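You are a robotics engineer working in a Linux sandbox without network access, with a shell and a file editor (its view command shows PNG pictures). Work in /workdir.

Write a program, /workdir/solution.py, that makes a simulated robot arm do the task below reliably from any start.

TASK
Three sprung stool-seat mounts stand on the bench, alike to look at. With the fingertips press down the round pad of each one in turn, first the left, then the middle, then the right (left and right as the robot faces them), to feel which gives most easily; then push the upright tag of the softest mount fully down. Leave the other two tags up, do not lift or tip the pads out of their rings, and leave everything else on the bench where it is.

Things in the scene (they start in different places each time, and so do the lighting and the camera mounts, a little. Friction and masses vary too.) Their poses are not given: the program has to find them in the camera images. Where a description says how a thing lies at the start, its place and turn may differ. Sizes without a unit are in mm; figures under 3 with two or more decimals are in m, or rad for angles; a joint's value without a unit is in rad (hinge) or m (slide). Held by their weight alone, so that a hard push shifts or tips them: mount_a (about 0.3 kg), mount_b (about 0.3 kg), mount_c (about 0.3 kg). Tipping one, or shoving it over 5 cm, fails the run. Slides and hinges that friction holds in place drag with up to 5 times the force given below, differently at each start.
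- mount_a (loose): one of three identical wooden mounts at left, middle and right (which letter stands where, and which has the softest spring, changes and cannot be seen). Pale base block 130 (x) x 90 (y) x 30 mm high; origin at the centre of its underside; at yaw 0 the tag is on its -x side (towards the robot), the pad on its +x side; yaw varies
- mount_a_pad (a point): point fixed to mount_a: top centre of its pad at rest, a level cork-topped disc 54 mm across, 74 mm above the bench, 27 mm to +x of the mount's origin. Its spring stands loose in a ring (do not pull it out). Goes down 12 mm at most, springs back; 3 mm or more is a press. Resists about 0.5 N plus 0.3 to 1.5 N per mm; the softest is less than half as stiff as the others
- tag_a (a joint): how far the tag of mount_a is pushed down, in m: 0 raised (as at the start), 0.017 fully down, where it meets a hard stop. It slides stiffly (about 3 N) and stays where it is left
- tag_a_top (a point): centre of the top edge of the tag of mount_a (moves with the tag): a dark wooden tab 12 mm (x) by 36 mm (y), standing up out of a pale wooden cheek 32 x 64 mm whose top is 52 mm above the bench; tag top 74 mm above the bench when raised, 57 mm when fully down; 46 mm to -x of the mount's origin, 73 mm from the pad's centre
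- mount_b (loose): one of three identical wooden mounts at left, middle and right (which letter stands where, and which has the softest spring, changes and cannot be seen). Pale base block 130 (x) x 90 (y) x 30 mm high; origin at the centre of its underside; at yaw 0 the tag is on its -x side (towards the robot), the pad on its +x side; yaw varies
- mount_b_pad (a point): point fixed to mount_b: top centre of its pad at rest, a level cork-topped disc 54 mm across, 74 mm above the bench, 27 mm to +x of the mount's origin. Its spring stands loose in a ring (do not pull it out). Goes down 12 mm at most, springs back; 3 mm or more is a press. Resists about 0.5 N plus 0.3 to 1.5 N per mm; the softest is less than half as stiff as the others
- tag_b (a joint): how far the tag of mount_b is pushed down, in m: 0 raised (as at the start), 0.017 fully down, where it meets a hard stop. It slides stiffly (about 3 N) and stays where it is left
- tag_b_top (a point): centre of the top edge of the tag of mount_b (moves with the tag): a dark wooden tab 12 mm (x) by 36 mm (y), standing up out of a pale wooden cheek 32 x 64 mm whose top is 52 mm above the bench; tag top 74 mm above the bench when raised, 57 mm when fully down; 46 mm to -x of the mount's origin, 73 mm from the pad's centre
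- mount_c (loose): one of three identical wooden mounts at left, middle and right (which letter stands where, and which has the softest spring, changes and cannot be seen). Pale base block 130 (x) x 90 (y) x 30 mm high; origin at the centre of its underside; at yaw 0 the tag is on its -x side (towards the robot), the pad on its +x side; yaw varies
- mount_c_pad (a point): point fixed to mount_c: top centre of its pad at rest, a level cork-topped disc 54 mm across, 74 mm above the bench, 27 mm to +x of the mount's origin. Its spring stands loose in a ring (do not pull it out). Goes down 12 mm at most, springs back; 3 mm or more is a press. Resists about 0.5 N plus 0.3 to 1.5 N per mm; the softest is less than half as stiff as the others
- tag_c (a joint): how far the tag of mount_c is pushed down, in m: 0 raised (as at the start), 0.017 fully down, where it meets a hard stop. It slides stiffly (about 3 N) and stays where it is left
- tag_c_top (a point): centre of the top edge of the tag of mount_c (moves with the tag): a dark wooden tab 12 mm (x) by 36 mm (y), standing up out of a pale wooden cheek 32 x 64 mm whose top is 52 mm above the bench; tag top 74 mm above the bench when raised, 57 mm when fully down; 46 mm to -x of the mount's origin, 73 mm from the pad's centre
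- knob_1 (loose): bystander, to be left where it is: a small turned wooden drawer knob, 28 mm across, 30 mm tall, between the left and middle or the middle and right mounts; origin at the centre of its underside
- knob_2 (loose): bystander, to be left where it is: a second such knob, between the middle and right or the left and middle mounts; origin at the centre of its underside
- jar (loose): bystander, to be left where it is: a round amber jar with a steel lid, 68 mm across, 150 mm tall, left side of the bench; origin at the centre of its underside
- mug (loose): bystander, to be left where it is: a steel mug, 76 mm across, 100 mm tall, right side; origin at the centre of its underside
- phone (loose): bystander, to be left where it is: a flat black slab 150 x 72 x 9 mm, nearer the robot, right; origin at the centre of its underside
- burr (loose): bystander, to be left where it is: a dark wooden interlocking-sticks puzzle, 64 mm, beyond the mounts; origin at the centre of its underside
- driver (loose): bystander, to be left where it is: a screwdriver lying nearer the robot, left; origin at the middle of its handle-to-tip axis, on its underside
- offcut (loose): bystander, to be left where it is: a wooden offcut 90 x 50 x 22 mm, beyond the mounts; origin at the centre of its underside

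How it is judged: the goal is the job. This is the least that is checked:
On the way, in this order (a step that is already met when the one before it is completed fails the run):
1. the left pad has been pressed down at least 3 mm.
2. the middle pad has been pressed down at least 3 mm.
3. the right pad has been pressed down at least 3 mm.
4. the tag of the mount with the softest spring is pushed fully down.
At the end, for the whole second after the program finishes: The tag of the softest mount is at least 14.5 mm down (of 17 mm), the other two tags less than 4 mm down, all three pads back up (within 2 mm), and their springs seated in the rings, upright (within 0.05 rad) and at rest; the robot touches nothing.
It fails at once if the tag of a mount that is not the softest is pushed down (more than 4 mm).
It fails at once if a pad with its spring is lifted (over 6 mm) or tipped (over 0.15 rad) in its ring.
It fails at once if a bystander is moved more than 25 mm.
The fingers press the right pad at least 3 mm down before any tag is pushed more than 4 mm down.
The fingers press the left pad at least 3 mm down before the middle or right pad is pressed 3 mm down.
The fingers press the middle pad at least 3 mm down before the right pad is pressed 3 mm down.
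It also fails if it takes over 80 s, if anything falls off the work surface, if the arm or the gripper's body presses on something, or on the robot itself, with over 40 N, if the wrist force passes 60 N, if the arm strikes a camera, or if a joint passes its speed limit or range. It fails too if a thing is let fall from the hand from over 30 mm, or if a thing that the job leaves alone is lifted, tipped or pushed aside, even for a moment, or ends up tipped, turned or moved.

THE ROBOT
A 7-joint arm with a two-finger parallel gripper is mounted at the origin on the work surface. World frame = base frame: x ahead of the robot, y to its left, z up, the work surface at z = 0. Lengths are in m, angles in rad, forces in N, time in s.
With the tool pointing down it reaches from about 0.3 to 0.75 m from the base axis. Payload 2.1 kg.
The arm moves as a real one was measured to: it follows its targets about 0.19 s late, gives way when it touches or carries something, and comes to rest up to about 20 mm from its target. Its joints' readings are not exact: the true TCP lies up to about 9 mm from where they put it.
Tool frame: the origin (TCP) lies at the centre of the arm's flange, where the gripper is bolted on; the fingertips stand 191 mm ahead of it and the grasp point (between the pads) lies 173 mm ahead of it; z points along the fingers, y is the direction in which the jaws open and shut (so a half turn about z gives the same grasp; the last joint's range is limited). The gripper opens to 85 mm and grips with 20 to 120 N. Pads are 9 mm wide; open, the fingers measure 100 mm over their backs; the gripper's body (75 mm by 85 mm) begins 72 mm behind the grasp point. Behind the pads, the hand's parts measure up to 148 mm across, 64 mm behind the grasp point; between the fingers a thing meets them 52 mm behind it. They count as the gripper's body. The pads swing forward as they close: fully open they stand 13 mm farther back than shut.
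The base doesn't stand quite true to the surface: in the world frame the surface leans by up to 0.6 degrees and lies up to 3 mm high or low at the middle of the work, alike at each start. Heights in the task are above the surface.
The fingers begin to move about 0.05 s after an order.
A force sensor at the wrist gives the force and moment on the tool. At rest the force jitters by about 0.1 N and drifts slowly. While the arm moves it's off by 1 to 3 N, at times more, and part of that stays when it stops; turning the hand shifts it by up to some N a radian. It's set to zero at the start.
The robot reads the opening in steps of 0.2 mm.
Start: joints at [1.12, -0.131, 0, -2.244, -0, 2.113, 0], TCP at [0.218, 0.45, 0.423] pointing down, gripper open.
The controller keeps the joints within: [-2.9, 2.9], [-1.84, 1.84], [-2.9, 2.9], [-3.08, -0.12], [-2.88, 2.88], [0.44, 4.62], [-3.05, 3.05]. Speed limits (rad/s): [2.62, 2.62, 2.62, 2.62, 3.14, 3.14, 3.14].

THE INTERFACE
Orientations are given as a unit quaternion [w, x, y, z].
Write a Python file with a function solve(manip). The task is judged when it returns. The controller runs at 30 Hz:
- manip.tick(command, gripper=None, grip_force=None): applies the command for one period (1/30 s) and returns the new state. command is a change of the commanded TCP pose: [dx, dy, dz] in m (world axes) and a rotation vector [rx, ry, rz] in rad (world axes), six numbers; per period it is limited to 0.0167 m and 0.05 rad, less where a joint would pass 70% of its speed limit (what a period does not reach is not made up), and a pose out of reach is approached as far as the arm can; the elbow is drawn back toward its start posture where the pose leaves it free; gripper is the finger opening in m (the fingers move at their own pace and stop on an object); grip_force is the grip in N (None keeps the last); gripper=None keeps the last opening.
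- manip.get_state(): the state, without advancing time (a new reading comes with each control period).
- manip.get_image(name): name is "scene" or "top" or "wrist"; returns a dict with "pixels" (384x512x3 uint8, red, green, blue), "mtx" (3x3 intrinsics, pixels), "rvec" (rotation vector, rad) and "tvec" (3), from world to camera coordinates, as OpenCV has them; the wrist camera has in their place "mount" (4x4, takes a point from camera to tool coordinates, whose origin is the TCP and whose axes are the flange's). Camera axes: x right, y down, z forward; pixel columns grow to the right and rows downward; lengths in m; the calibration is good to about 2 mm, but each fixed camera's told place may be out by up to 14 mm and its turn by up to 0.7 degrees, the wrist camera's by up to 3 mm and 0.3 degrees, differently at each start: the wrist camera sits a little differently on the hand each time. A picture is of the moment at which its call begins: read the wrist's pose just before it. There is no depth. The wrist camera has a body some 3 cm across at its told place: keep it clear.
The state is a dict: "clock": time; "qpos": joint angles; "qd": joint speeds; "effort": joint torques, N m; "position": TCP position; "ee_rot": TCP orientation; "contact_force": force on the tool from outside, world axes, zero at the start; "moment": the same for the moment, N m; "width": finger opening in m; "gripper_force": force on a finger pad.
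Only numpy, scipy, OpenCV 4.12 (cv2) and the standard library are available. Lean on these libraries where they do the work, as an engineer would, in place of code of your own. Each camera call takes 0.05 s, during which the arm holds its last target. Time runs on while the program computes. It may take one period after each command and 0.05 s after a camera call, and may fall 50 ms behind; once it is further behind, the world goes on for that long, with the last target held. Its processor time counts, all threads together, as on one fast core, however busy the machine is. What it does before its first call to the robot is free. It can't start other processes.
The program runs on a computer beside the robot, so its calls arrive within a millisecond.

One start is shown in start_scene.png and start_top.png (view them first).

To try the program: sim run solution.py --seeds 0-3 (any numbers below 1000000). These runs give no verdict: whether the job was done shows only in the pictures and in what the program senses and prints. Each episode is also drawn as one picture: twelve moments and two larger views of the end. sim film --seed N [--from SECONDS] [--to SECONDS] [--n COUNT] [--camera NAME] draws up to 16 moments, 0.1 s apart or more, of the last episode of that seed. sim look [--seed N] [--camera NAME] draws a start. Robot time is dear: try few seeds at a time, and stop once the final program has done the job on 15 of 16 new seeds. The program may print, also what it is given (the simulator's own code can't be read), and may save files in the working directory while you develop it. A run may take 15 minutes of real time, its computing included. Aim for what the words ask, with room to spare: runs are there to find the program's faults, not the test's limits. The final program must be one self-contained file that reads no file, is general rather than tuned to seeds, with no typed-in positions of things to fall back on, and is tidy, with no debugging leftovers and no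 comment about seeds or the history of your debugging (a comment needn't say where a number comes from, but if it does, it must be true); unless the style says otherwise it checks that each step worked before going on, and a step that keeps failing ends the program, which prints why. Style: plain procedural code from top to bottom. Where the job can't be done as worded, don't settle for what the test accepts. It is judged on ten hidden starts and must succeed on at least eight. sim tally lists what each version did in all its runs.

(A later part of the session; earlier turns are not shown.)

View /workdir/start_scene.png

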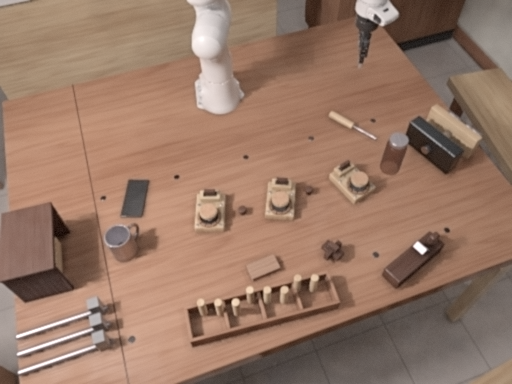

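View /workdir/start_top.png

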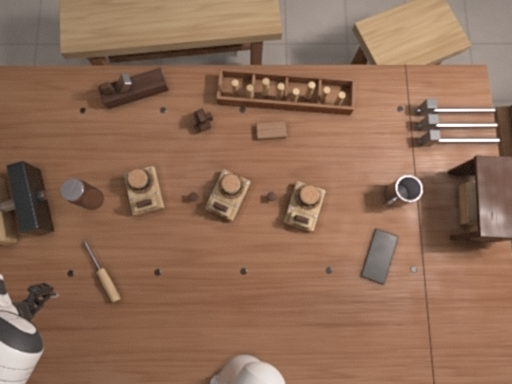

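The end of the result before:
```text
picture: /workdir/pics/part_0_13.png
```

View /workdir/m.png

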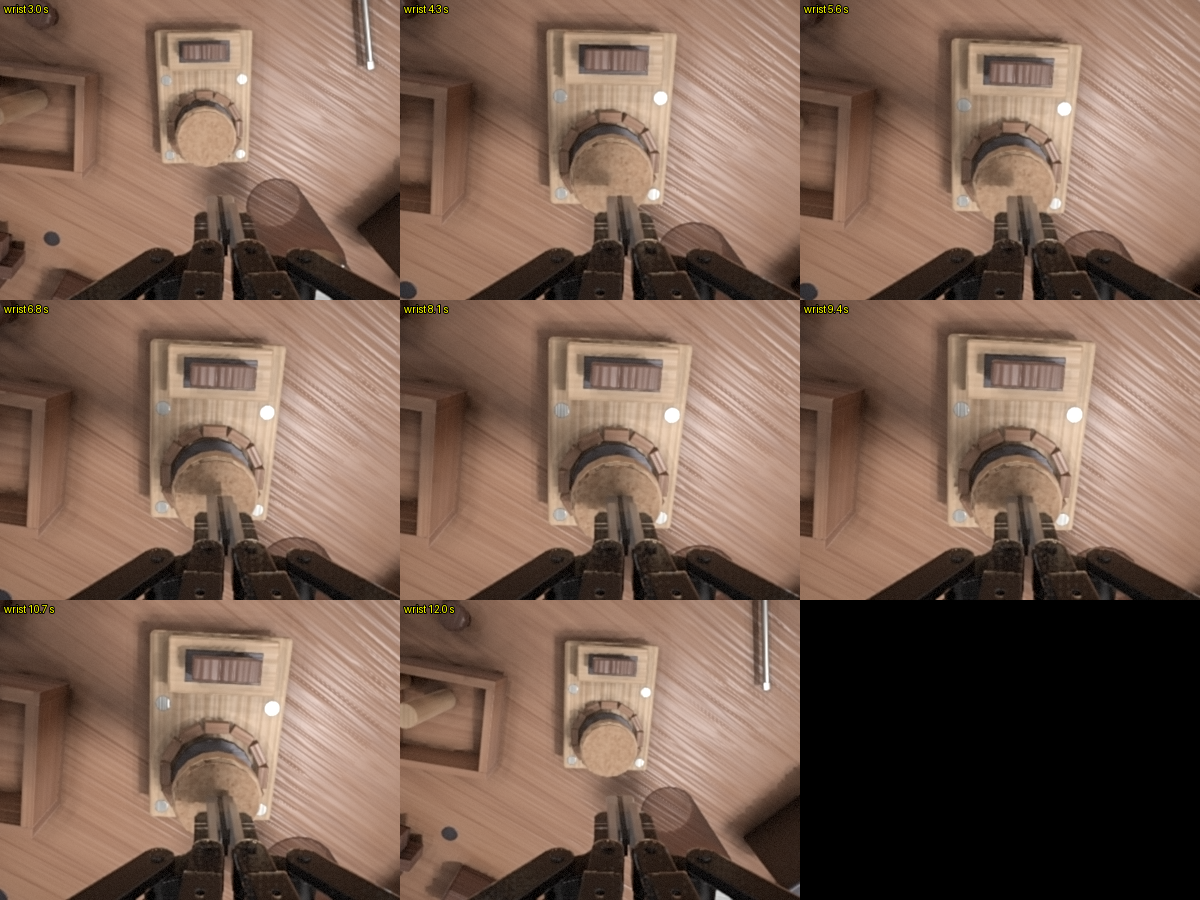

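```bash
cd /workdir; sim run solution.py --seeds 1000-1003
```

```text
seed 1000: ran (48.14 s, 0.76 s of it while the program computed)
  peaks (forces smoothed over 0.04 s; joint_speed as a share of its limit): {'wrist_N': 20.71, 'joint_speed': 0.35}
  printed:
    left pad: pressed 7.7 mm, 0.83 N/mm
    middle pad: pressed 7.4 mm, 1.25 N/mm
    right pad: pressed 9.0 mm, 0.38 N/mm
    right tag: pushed 17.8 mm, ending at 19.5 N
    Done: the right mount is the softest and its tag is on its stop.
seed 1001: ran (51.91 s, 0.76 s of it while the program computed)
  peaks (forces smoothed over 0.04 s; joint_speed as a share of its limit): {'wrist_N': 19.99, 'joint_speed': 0.38}
  printed:
    left pad: pressed 8.3 mm, 0.44 N/mm
    middle pad: pressed 7.0 mm, 1.28 N/mm
    right pad: pressed 7.9 mm, 0.79 N/mm
    left tag: pushed 17.8 mm, ending at 19.7 N
    Done: the left mount is the softest and its tag is on its stop.
seed 1002: ran (48.3 s, 0.75 s of it while the program computed)
  peaks (forces smoothed over 0.04 s; joint_speed as a share of its limit): {'wrist_N': 17.65, 'joint_speed': 0.28}
  printed:
    left pad: pressed 7.4 mm, 1.26 N/mm
    middle pad: pressed 9.2 mm, 0.36 N/mm
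    right pad: pressed 8.0 mm, 0.76 N/mm
    middle tag: pushed 17.6 mm, ending at 16.7 N
    Done: the middle mount is the softest and its tag is on its stop.
seed 1003: ran (49.25 s, 0.73 s of it while the program computed)
  peaks (forces smoothed over 0.04 s; joint_speed as a share of its limit): {'wrist_N': 13.94, 'joint_speed': 0.25}
  printed:
    left pad: pressed 9.5 mm, 0.37 N/mm
    middle pad: pressed 7.2 mm, 0.80 N/mm
    right pad: pressed 7.4 mm, 1.18 N/mm
    left tag: pushed 17.8 mm, ending at 12.7 N
    Done: the left mount is the softest and its tag is on its stop.
seed 1000 drawn, picture: /workdir/pics/film_10_1000.png
seed 1001 drawn, picture: /workdir/pics/film_10_1001.png
seed 1002 drawn, picture: /workdir/pics/film_10_1002.png
seed 1003 drawn, picture: /workdir/pics/film_10_1003.png
4 run
```

```bash
cd /workdir; cat > sheet.py <<'E'
import cv2,numpy as np,glob,sys,subprocess
rows=[]
for s in range(int(sys.argv[1]),int(sys.argv[2])+1):
    f=cv2.imread(glob.glob(f'pics/film_*_{s}.png')[0])
    p=subprocess.check_output(['sim','look','--seed',str(s),'--camera','top'],text=True).split()[-1]
    a=cv2.resize(cv2.imread(p),(600,450))
    rows.append(np.hstack([f[675:],np.clip(cv2.absdiff(a,f[675:,600:]).astype(int)*3,0,255).astype(np.uint8)]))
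cv2.imwrite(sys.argv[3],np.vstack(rows))
E
python3 sheet.py 1000 1003 m.png
```

View /workdir/m.png

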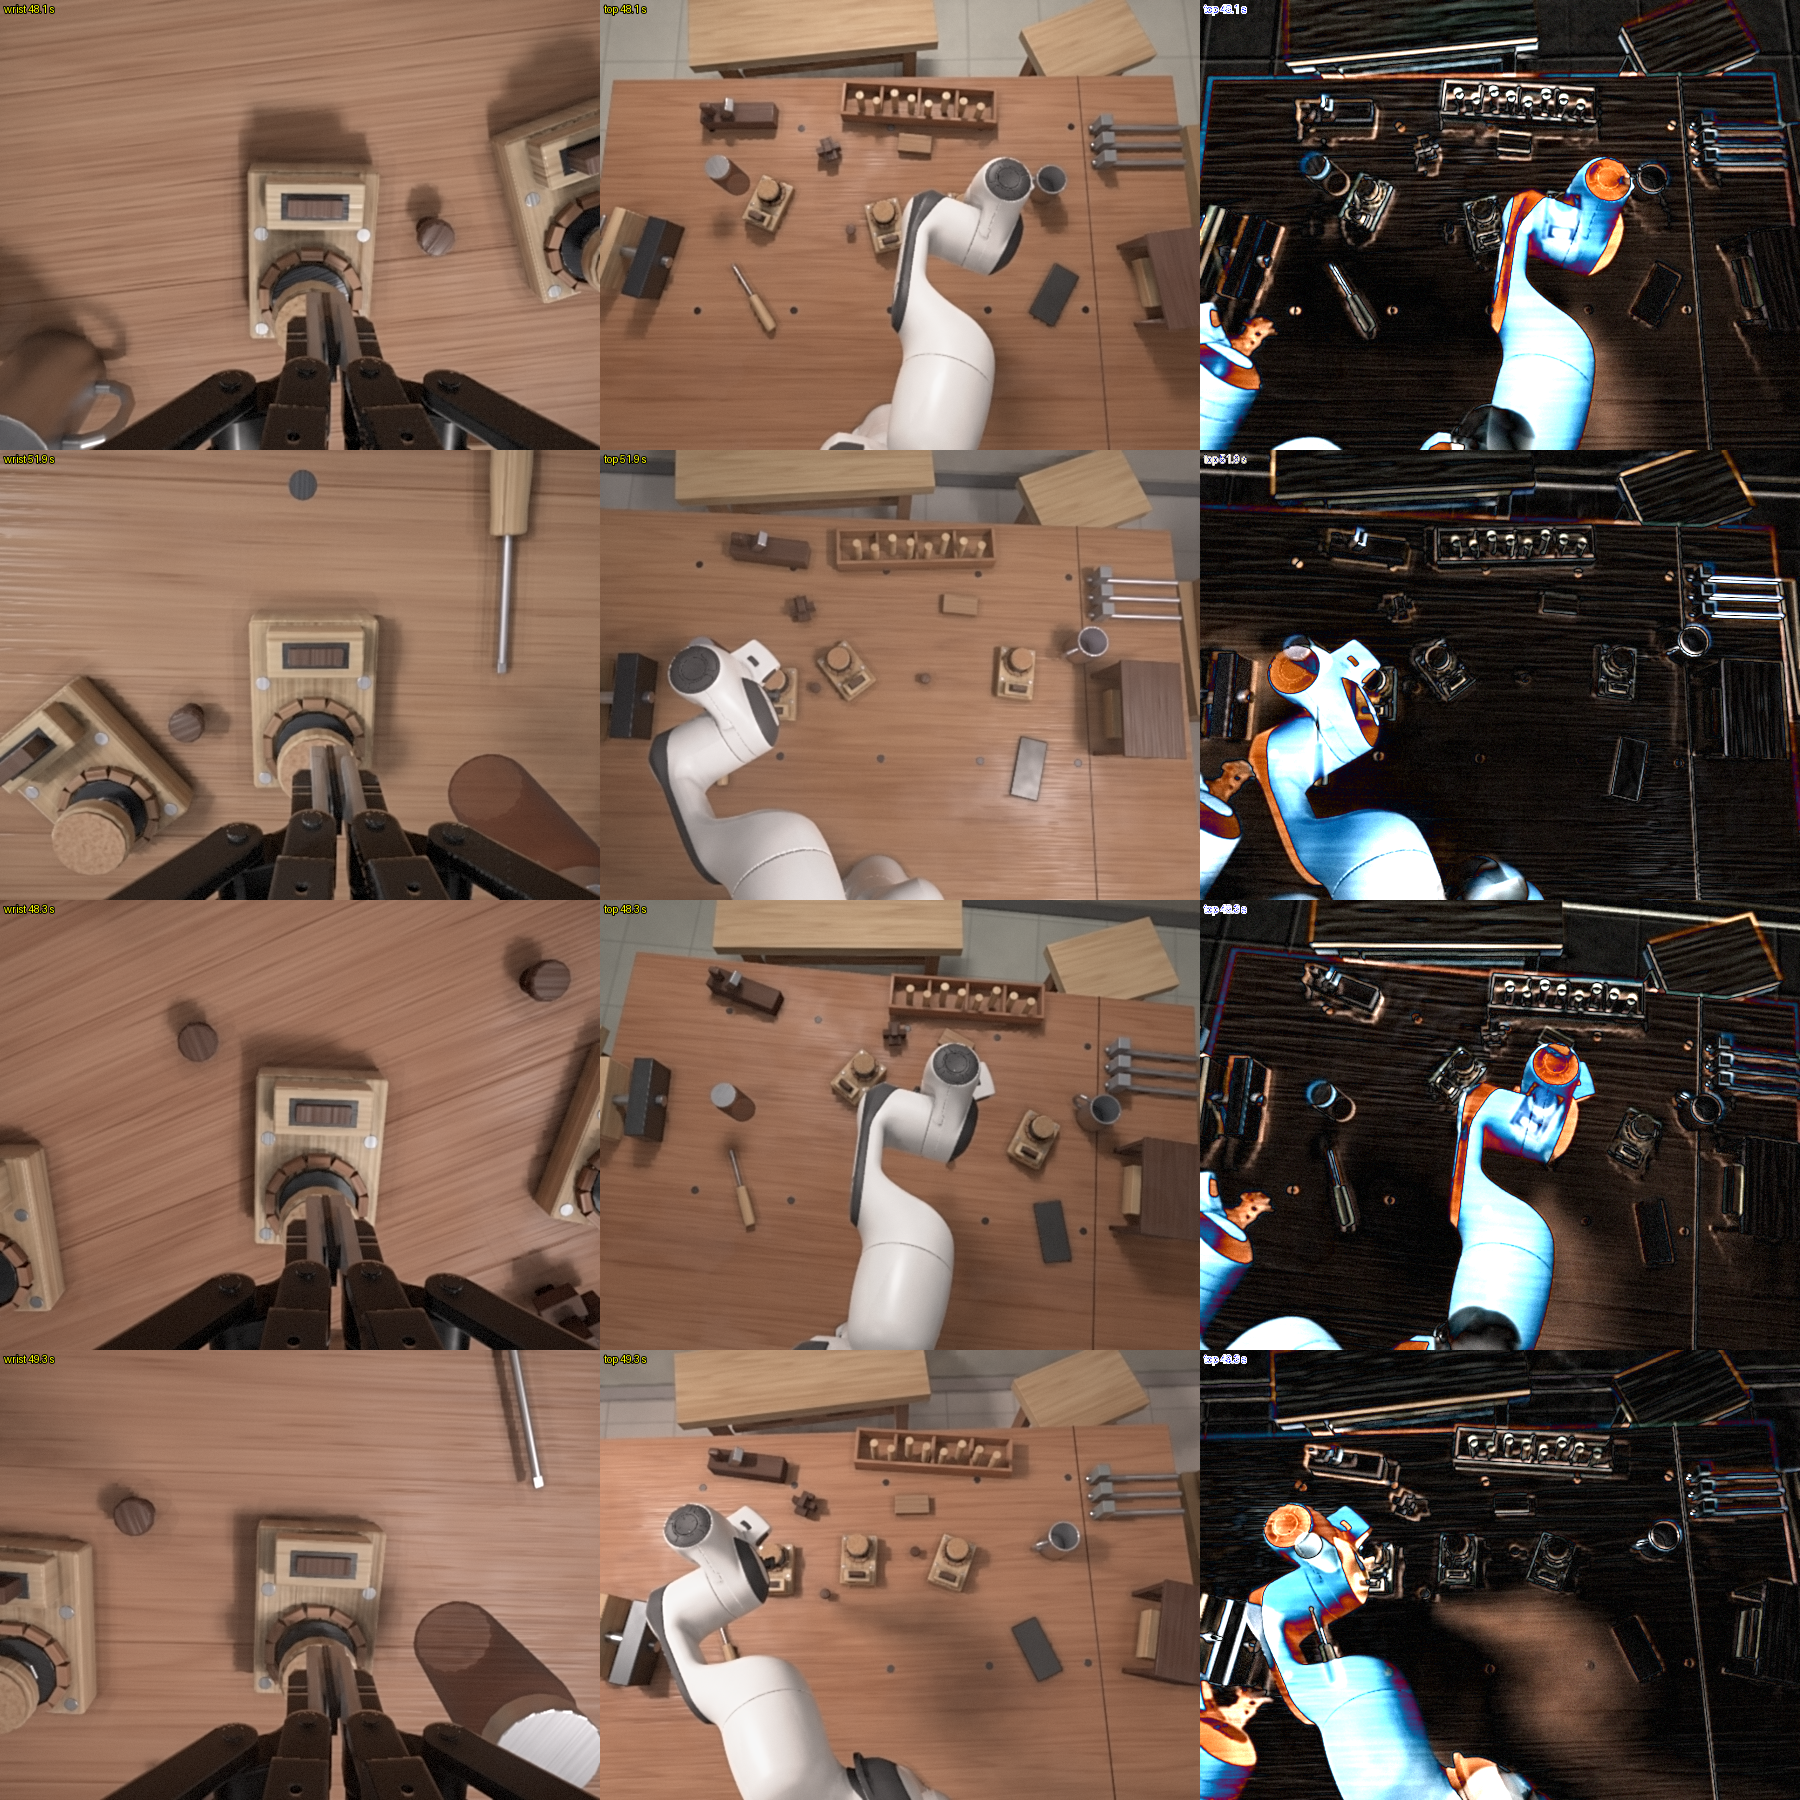

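```bash
cd /workdir; sim run solution.py --seeds 1004-1009
```

```text
seed 1004: ran (49.38 s, 0.69 s of it while the program computed)
  peaks (forces smoothed over 0.04 s; joint_speed as a share of its limit): {'wrist_N': 21.57, 'joint_speed': 0.22}
  printed:
    left pad: pressed 7.4 mm, 0.84 N/mm
    middle pad: pressed 7.1 mm, 1.21 N/mm
    right pad: pressed 9.3 mm, 0.37 N/mm
    right tag: pushed 17.8 mm, ending at 20.4 N
    Done: the right mount is the softest and its tag is on its stop.
seed 1005: ran (50.88 s, 0.69 s of it while the program computed)
  peaks (forces smoothed over 0.04 s; joint_speed as a share of its limit): {'wrist_N': 19.03, 'joint_speed': 0.37}
  printed:
    left pad: pressed 8.7 mm, 0.42 N/mm
    middle pad: pressed 7.9 mm, 0.78 N/mm
    right pad: pressed 7.2 mm, 1.21 N/mm
    left tag: pushed 17.7 mm, ending at 18.1 N
    Done: the left mount is the softest and its tag is on its stop.
seed 1006: ran (47.43 s, 0.72 s of it while the program computed)
  peaks (forces smoothed over 0.04 s; joint_speed as a share of its limit): {'wrist_N': 15.4, 'joint_speed': 0.26}
  printed:
    left pad: pressed 6.9 mm, 1.29 N/mm
    middle pad: pressed 8.8 mm, 0.42 N/mm
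    right pad: pressed 7.7 mm, 0.79 N/mm
    middle tag: pushed 17.6 mm, ending at 13.7 N
    Done: the middle mount is the softest and its tag is on its stop.
seed 1007: ran (47.02 s, 0.73 s of it while the program computed)
  peaks (forces smoothed over 0.04 s; joint_speed as a share of its limit): {'wrist_N': 16.8, 'joint_speed': 0.36}
  printed:
    left pad: pressed 7.2 mm, 1.24 N/mm
    middle pad: pressed 7.1 mm, 0.78 N/mm
    right pad: pressed 9.2 mm, 0.37 N/mm
    right tag: pushed 17.7 mm, ending at 15.8 N
    Done: the right mount is the softest and its tag is on its stop.
seed 1008: ran (46.07 s, 0.65 s of it while the program computed)
  peaks (forces smoothed over 0.04 s; joint_speed as a share of its limit): {'wrist_N': 14.53, 'joint_speed': 0.24}
  printed:
    left pad: pressed 8.1 mm, 0.80 N/mm
    middle pad: pressed 7.0 mm, 1.26 N/mm
    right pad: pressed 9.2 mm, 0.36 N/mm
    right tag: pushed 17.7 mm, ending at 13.6 N
    Done: the right mount is the softest and its tag is on its stop.
seed 1009: ran (47.61 s, 0.66 s of it while the program computed)
  peaks (forces smoothed over 0.04 s; joint_speed as a share of its limit): {'wrist_N': 17.28, 'joint_speed': 0.37}
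  printed:
    left pad: pressed 7.1 mm, 0.82 N/mm
    middle pad: pressed 9.4 mm, 0.33 N/mm
    right pad: pressed 7.5 mm, 1.21 N/mm
    middle tag: pushed 17.6 mm, ending at 16.7 N
    Done: the middle mount is the softest and its tag is on its stop.
seed 1004 drawn, picture: /workdir/pics/film_16_1004.png
seed 1005 drawn, picture: /workdir/pics/film_16_1005.png
seed 1006 drawn, picture: /workdir/pics/film_16_1006.png
seed 1007 drawn, picture: /workdir/pics/film_16_1007.png
seed 1008 drawn, picture: /workdir/pics/film_16_1008.png
seed 1009 drawn, picture: /workdir/pics/film_16_1009.png
6 run
```

```bash
cd /workdir; sim run solution.py --seeds 1010-1015; python3 sheet.py 1004 1007 c1.png; python3 sheet.py 1008 1011 c2.png; python3 sheet.py 1012 1015 c3.png; sim tally
```

```text
seed 1010: ran (48.63 s, 0.72 s of it while the program computed)
  peaks (forces smoothed over 0.04 s; joint_speed as a share of its limit): {'wrist_N': 19.91, 'joint_speed': 0.34}
  printed:
    left pad: pressed 7.2 mm, 1.22 N/mm
    middle pad: pressed 7.7 mm, 0.83 N/mm
    right pad: pressed 9.5 mm, 0.35 N/mm
    right tag: pushed 17.9 mm, ending at 19.3 N
    Done: the right mount is the softest and its tag is on its stop.
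seed 1011: ran (49.29 s, 0.68 s of it while the program computed)
  peaks (forces smoothed over 0.04 s; joint_speed as a share of its limit): {'wrist_N': 18.52, 'joint_speed': 0.36}
  printed:
    left pad: pressed 7.0 mm, 1.22 N/mm
    middle pad: pressed 10.2 mm, 0.31 N/mm
    right pad: pressed 7.3 mm, 0.80 N/mm
    middle tag: pushed 17.7 mm, ending at 17.5 N
    Done: the middle mount is the softest and its tag is on its stop.
seed 1012: ran (50.77 s, 0.72 s of it while the program computed)
  peaks (forces smoothed over 0.04 s; joint_speed as a share of its limit): {'wrist_N': 21.37, 'joint_speed': 0.41}
  printed:
    left pad: pressed 7.5 mm, 1.22 N/mm
    middle pad: pressed 8.5 mm, 0.39 N/mm
    right pad: pressed 8.0 mm, 0.76 N/mm
    middle tag: pushed 17.9 mm, ending at 20.4 N
    Done: the middle mount is the softest and its tag is on its stop.
seed 1013: ran (61.43 s, 0.79 s of it while the program computed)
  peaks (forces smoothed over 0.04 s; joint_speed as a share of its limit): {'wrist_N': 30.12, 'joint_speed': 0.24}
  printed:
    left pad: pressed 7.6 mm, 0.83 N/mm
    middle pad: pressed 10.1 mm, 0.35 N/mm
    right pad: pressed 7.3 mm, 1.24 N/mm
    middle tag: pushed 18.3 mm, ending at 30.1 N
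    middle tag: pushed 0.5 mm, ending at 10.9 N
    Done: the middle mount is the softest and its tag is on its stop.
seed 1014: ran (53.23 s, 0.68 s of it while the program computed)
  peaks (forces smoothed over 0.04 s; joint_speed as a share of its limit): {'wrist_N': 16.62, 'joint_speed': 0.32}
  printed:
    left pad: pressed 8.6 mm, 0.39 N/mm
    middle pad: pressed 7.8 mm, 0.80 N/mm
    right pad: pressed 7.0 mm, 1.25 N/mm
    left tag: pushed 17.7 mm, ending at 15.6 N
    Done: the left mount is the softest and its tag is on its stop.
seed 1015: ran (49.09 s, 0.68 s of it while the program computed)
  peaks (forces smoothed over 0.04 s; joint_speed as a share of its limit): {'wrist_N': 16.13, 'joint_speed': 0.27}
  printed:
    left pad: pressed 7.5 mm, 0.80 N/mm
    middle pad: pressed 9.1 mm, 0.36 N/mm
    right pad: pressed 7.3 mm, 1.21 N/mm
    middle tag: pushed 17.9 mm, ending at 15.3 N
    Done: the middle mount is the softest and its tag is on its stop.
seed 1010 drawn, picture: /workdir/pics/film_22_1010.png
seed 1011 drawn, picture: /workdir/pics/film_22_1011.png
seed 1012 drawn, picture: /workdir/pics/film_22_1012.png
seed 1013 drawn, picture: /workdir/pics/film_22_1013.png
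seed 1014 drawn, picture: /workdir/pics/film_22_1014.png
seed 1015 drawn, picture: /workdir/pics/film_22_1015.png
6 run
version 1, probe0.py: 1 runs, on seeds 0; peak wrist force 0 N, highest fall 0 mm, largest shift of a thing to be left alone 0 mm
version 2, probe1.py: 1 runs, on seeds 2; peak wrist force 22 N, highest fall 0 mm, largest shift of a thing to be left alone 0 mm
version 3, dbg.py: 2 runs, on seeds 5-6; peak wrist force 18 N, highest fall 0 mm, largest shift of a thing to be left alone 0 mm
version 4, solution.py as it stands: 18 runs, on seeds 13,47,1000-1015; peak wrist force 30 N, highest fall 0 mm, largest shift of a thing to be left alone 0 mm
```

View /workdir/c1.png

View /workdir/c2.png

View /workdir/c3.png

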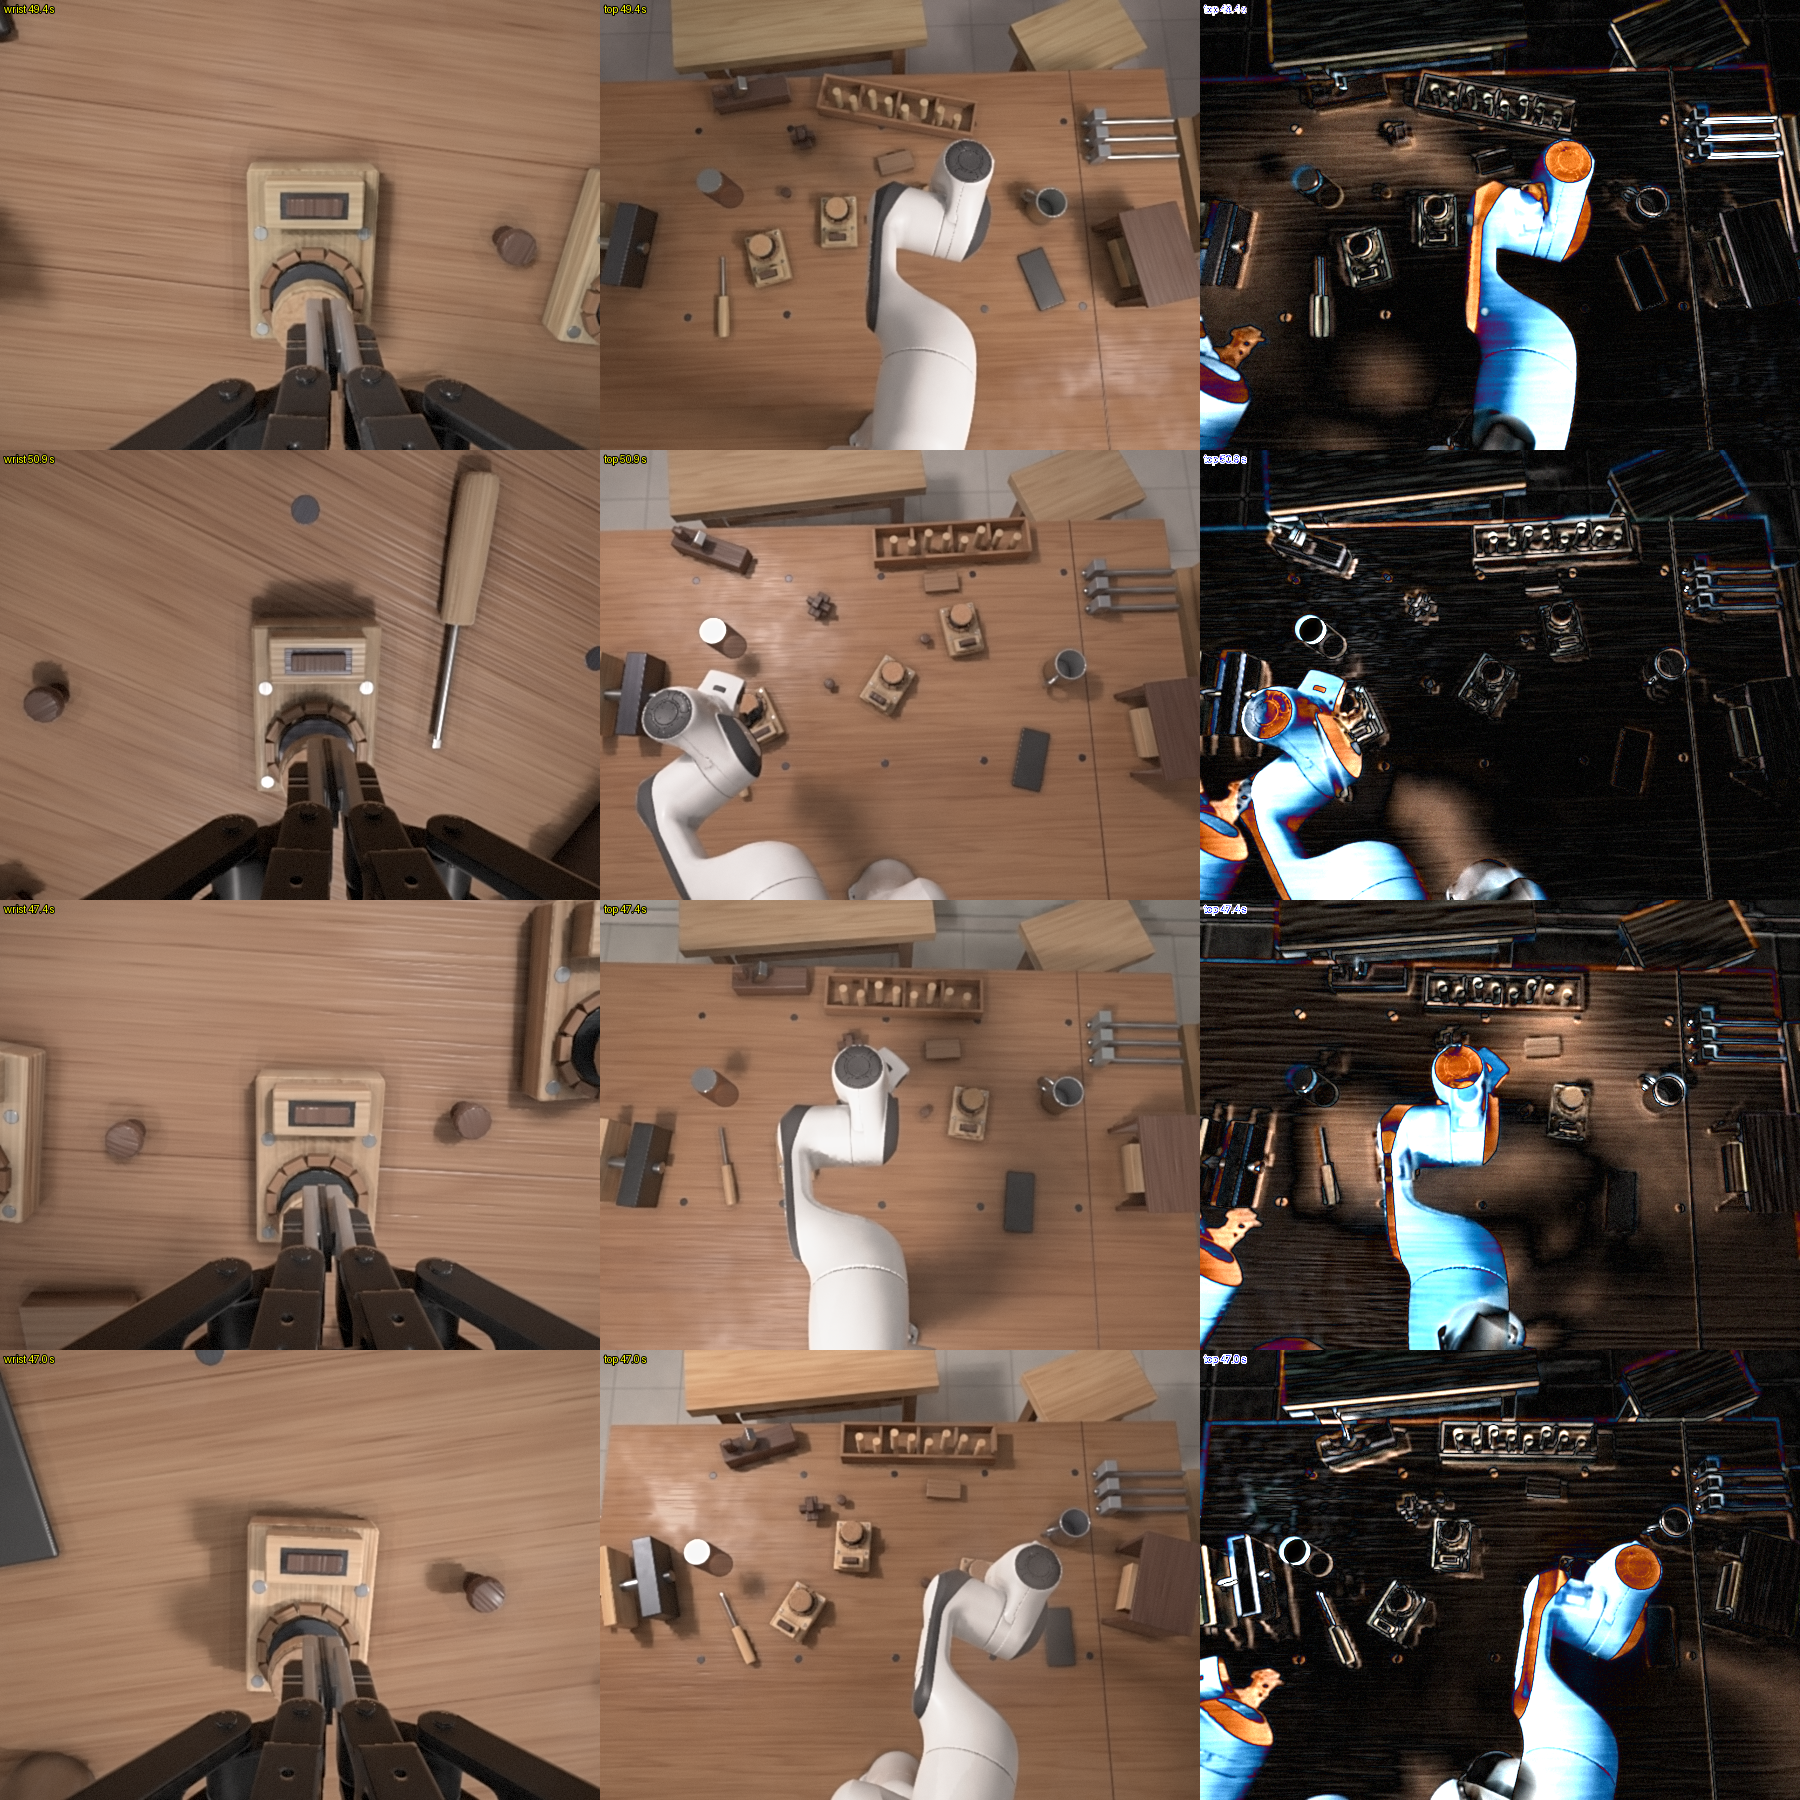

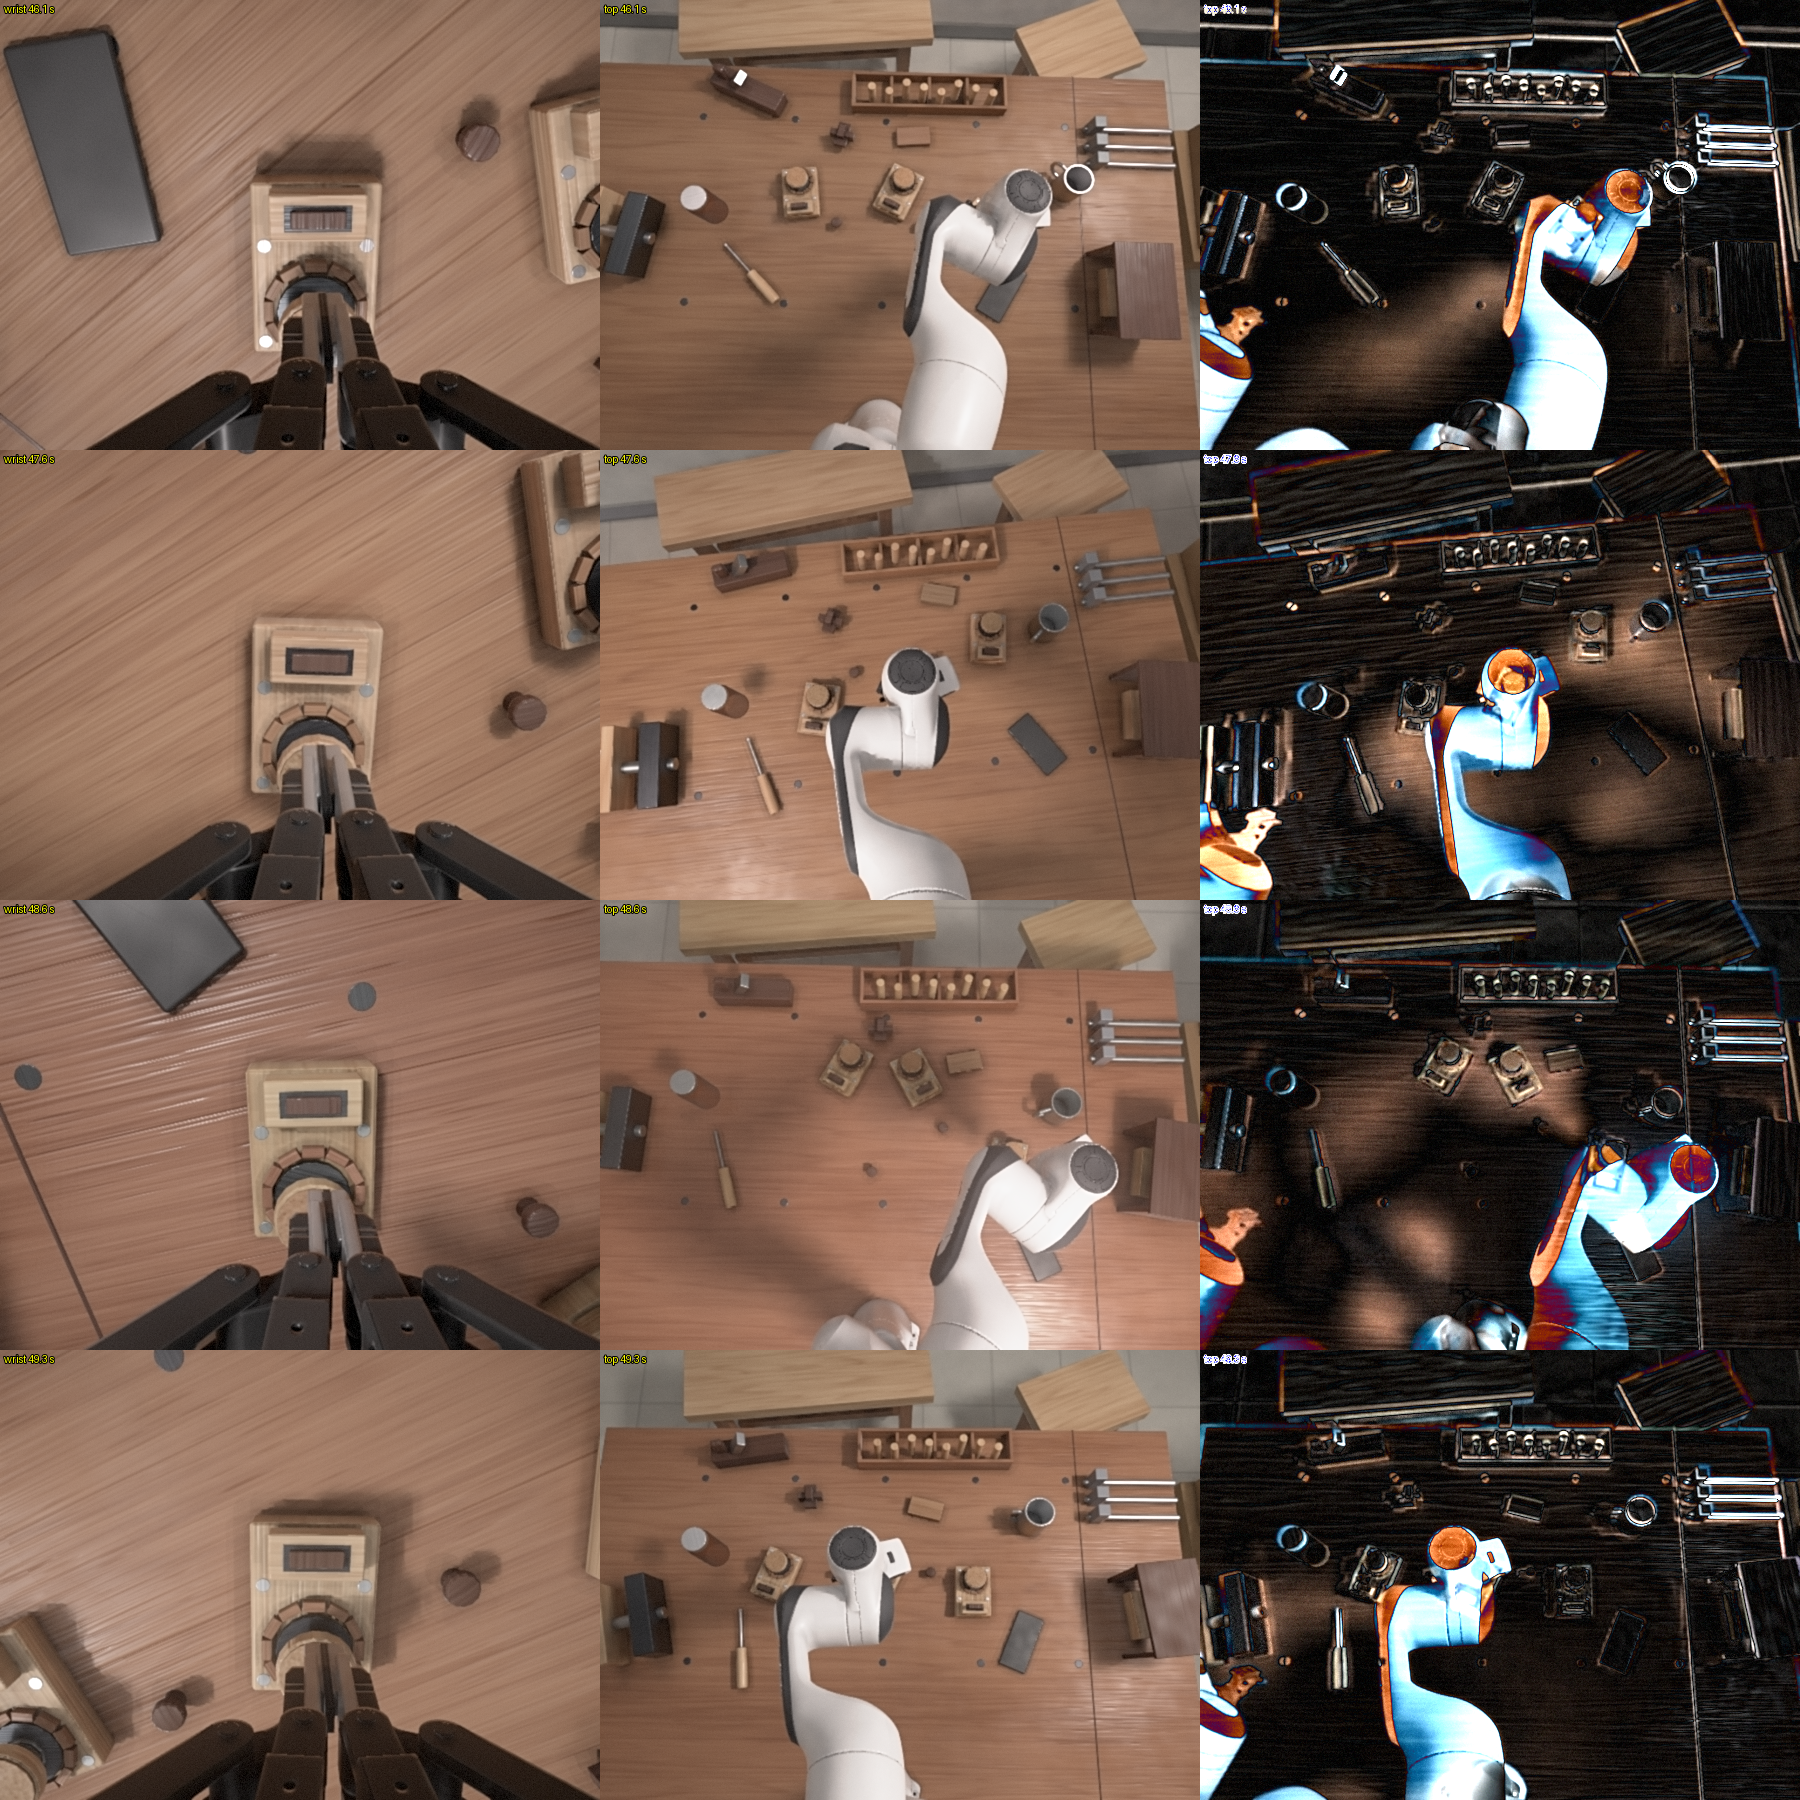

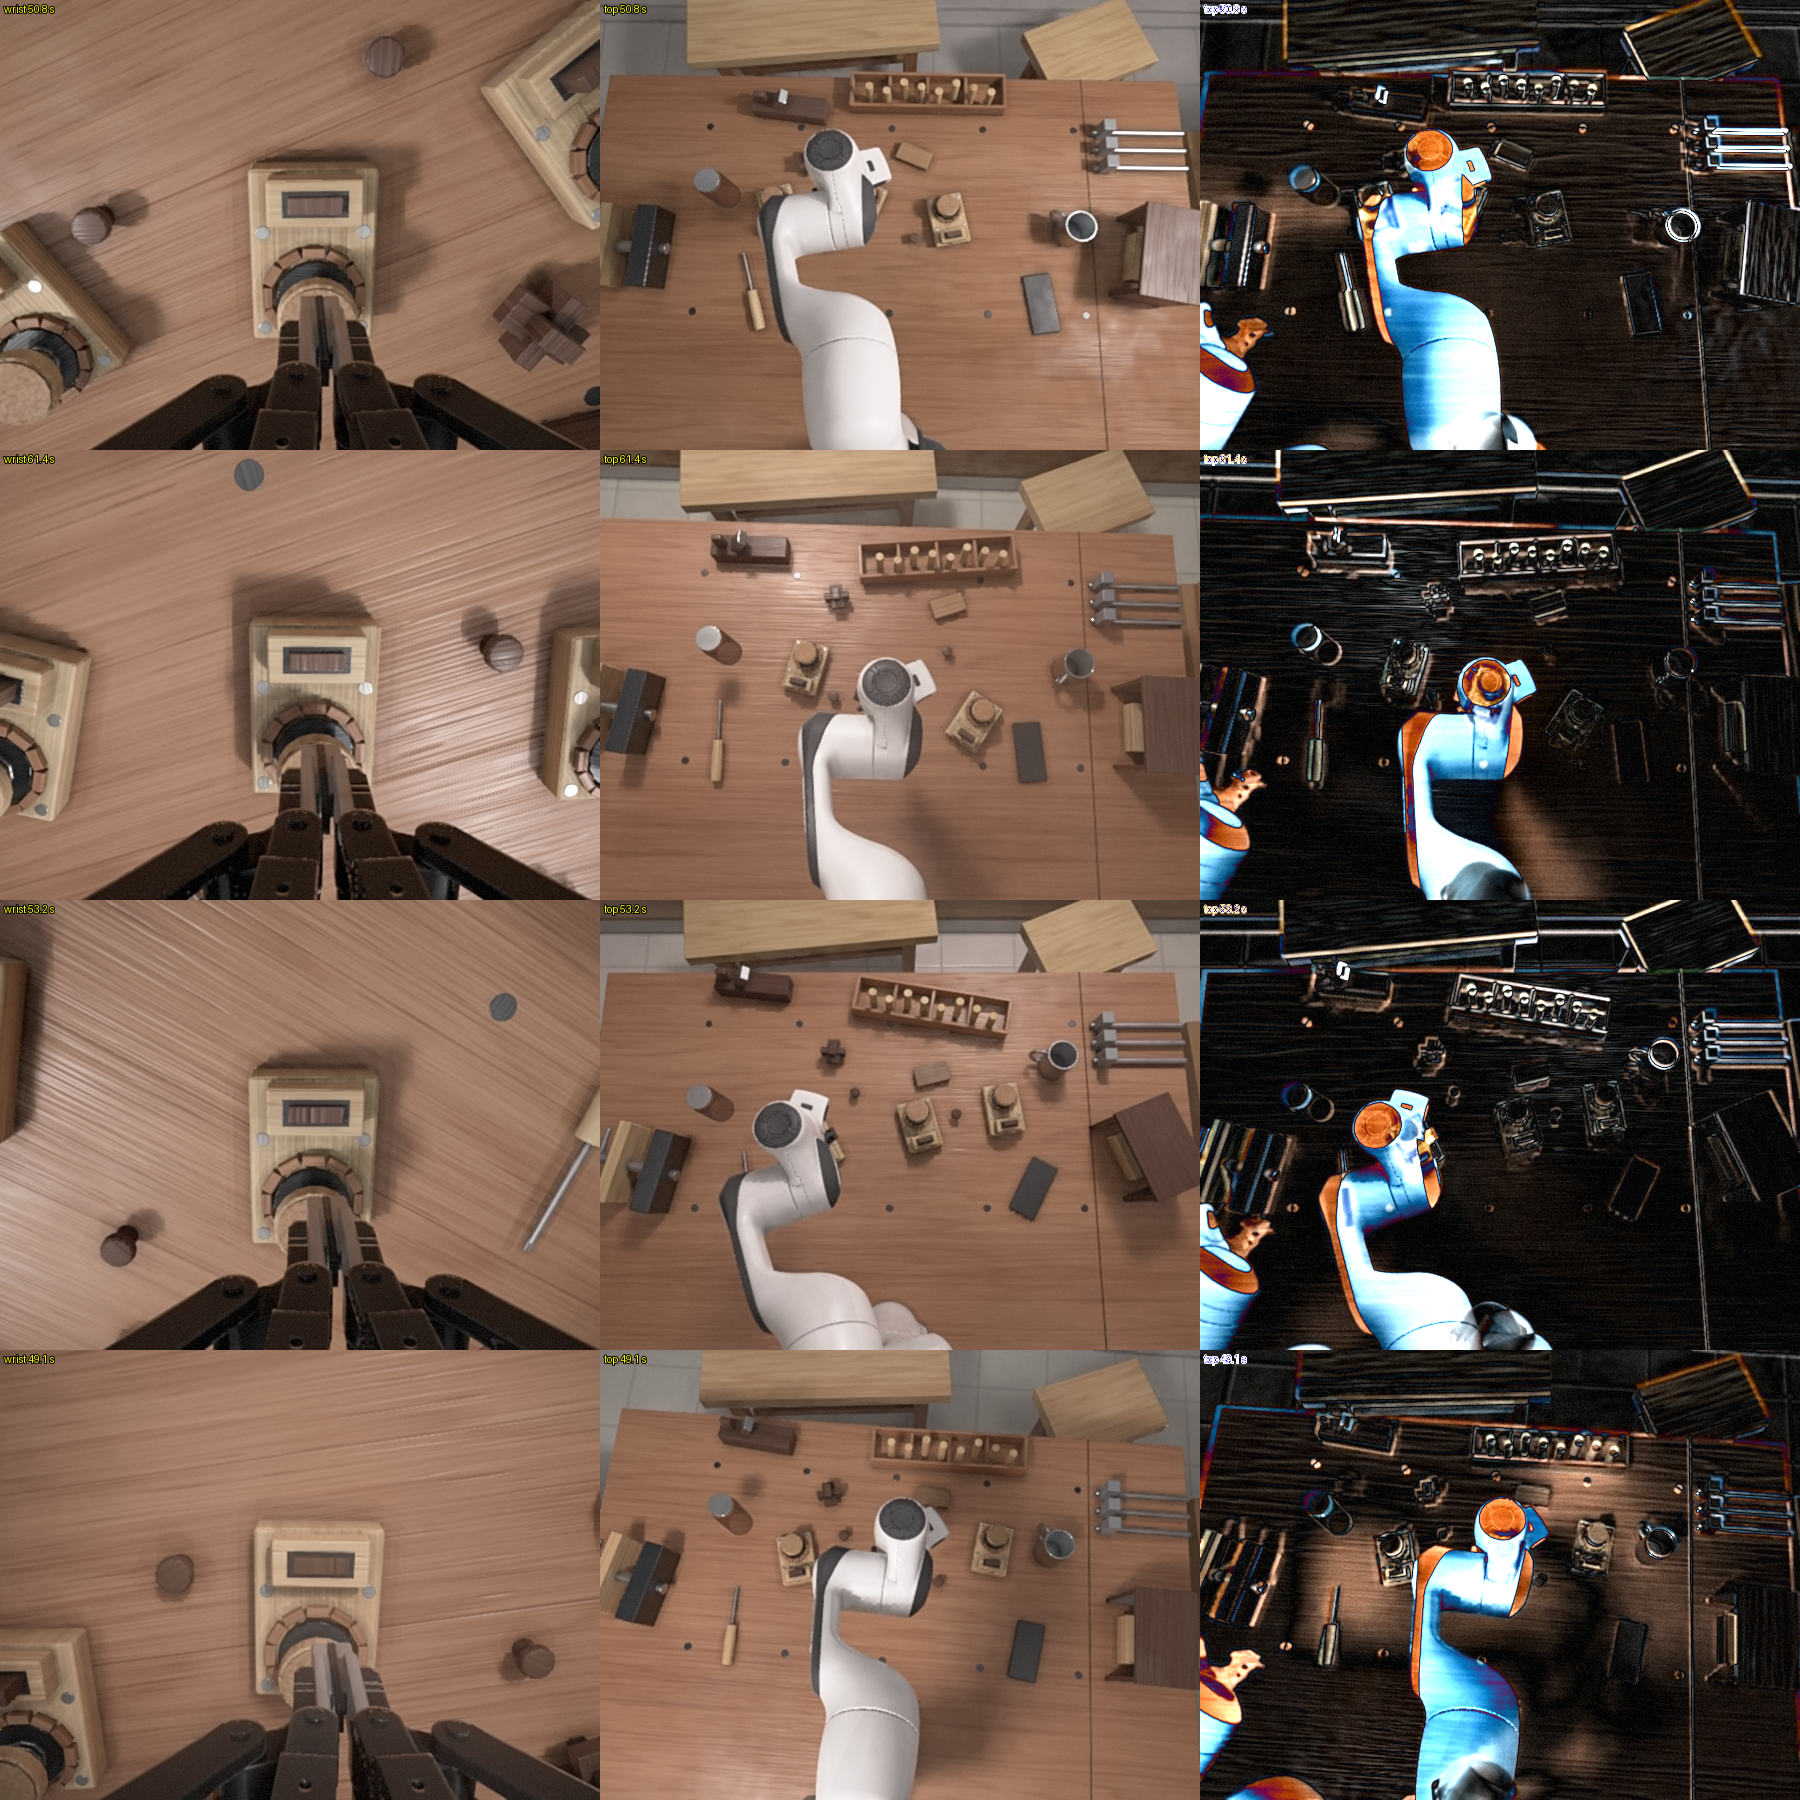

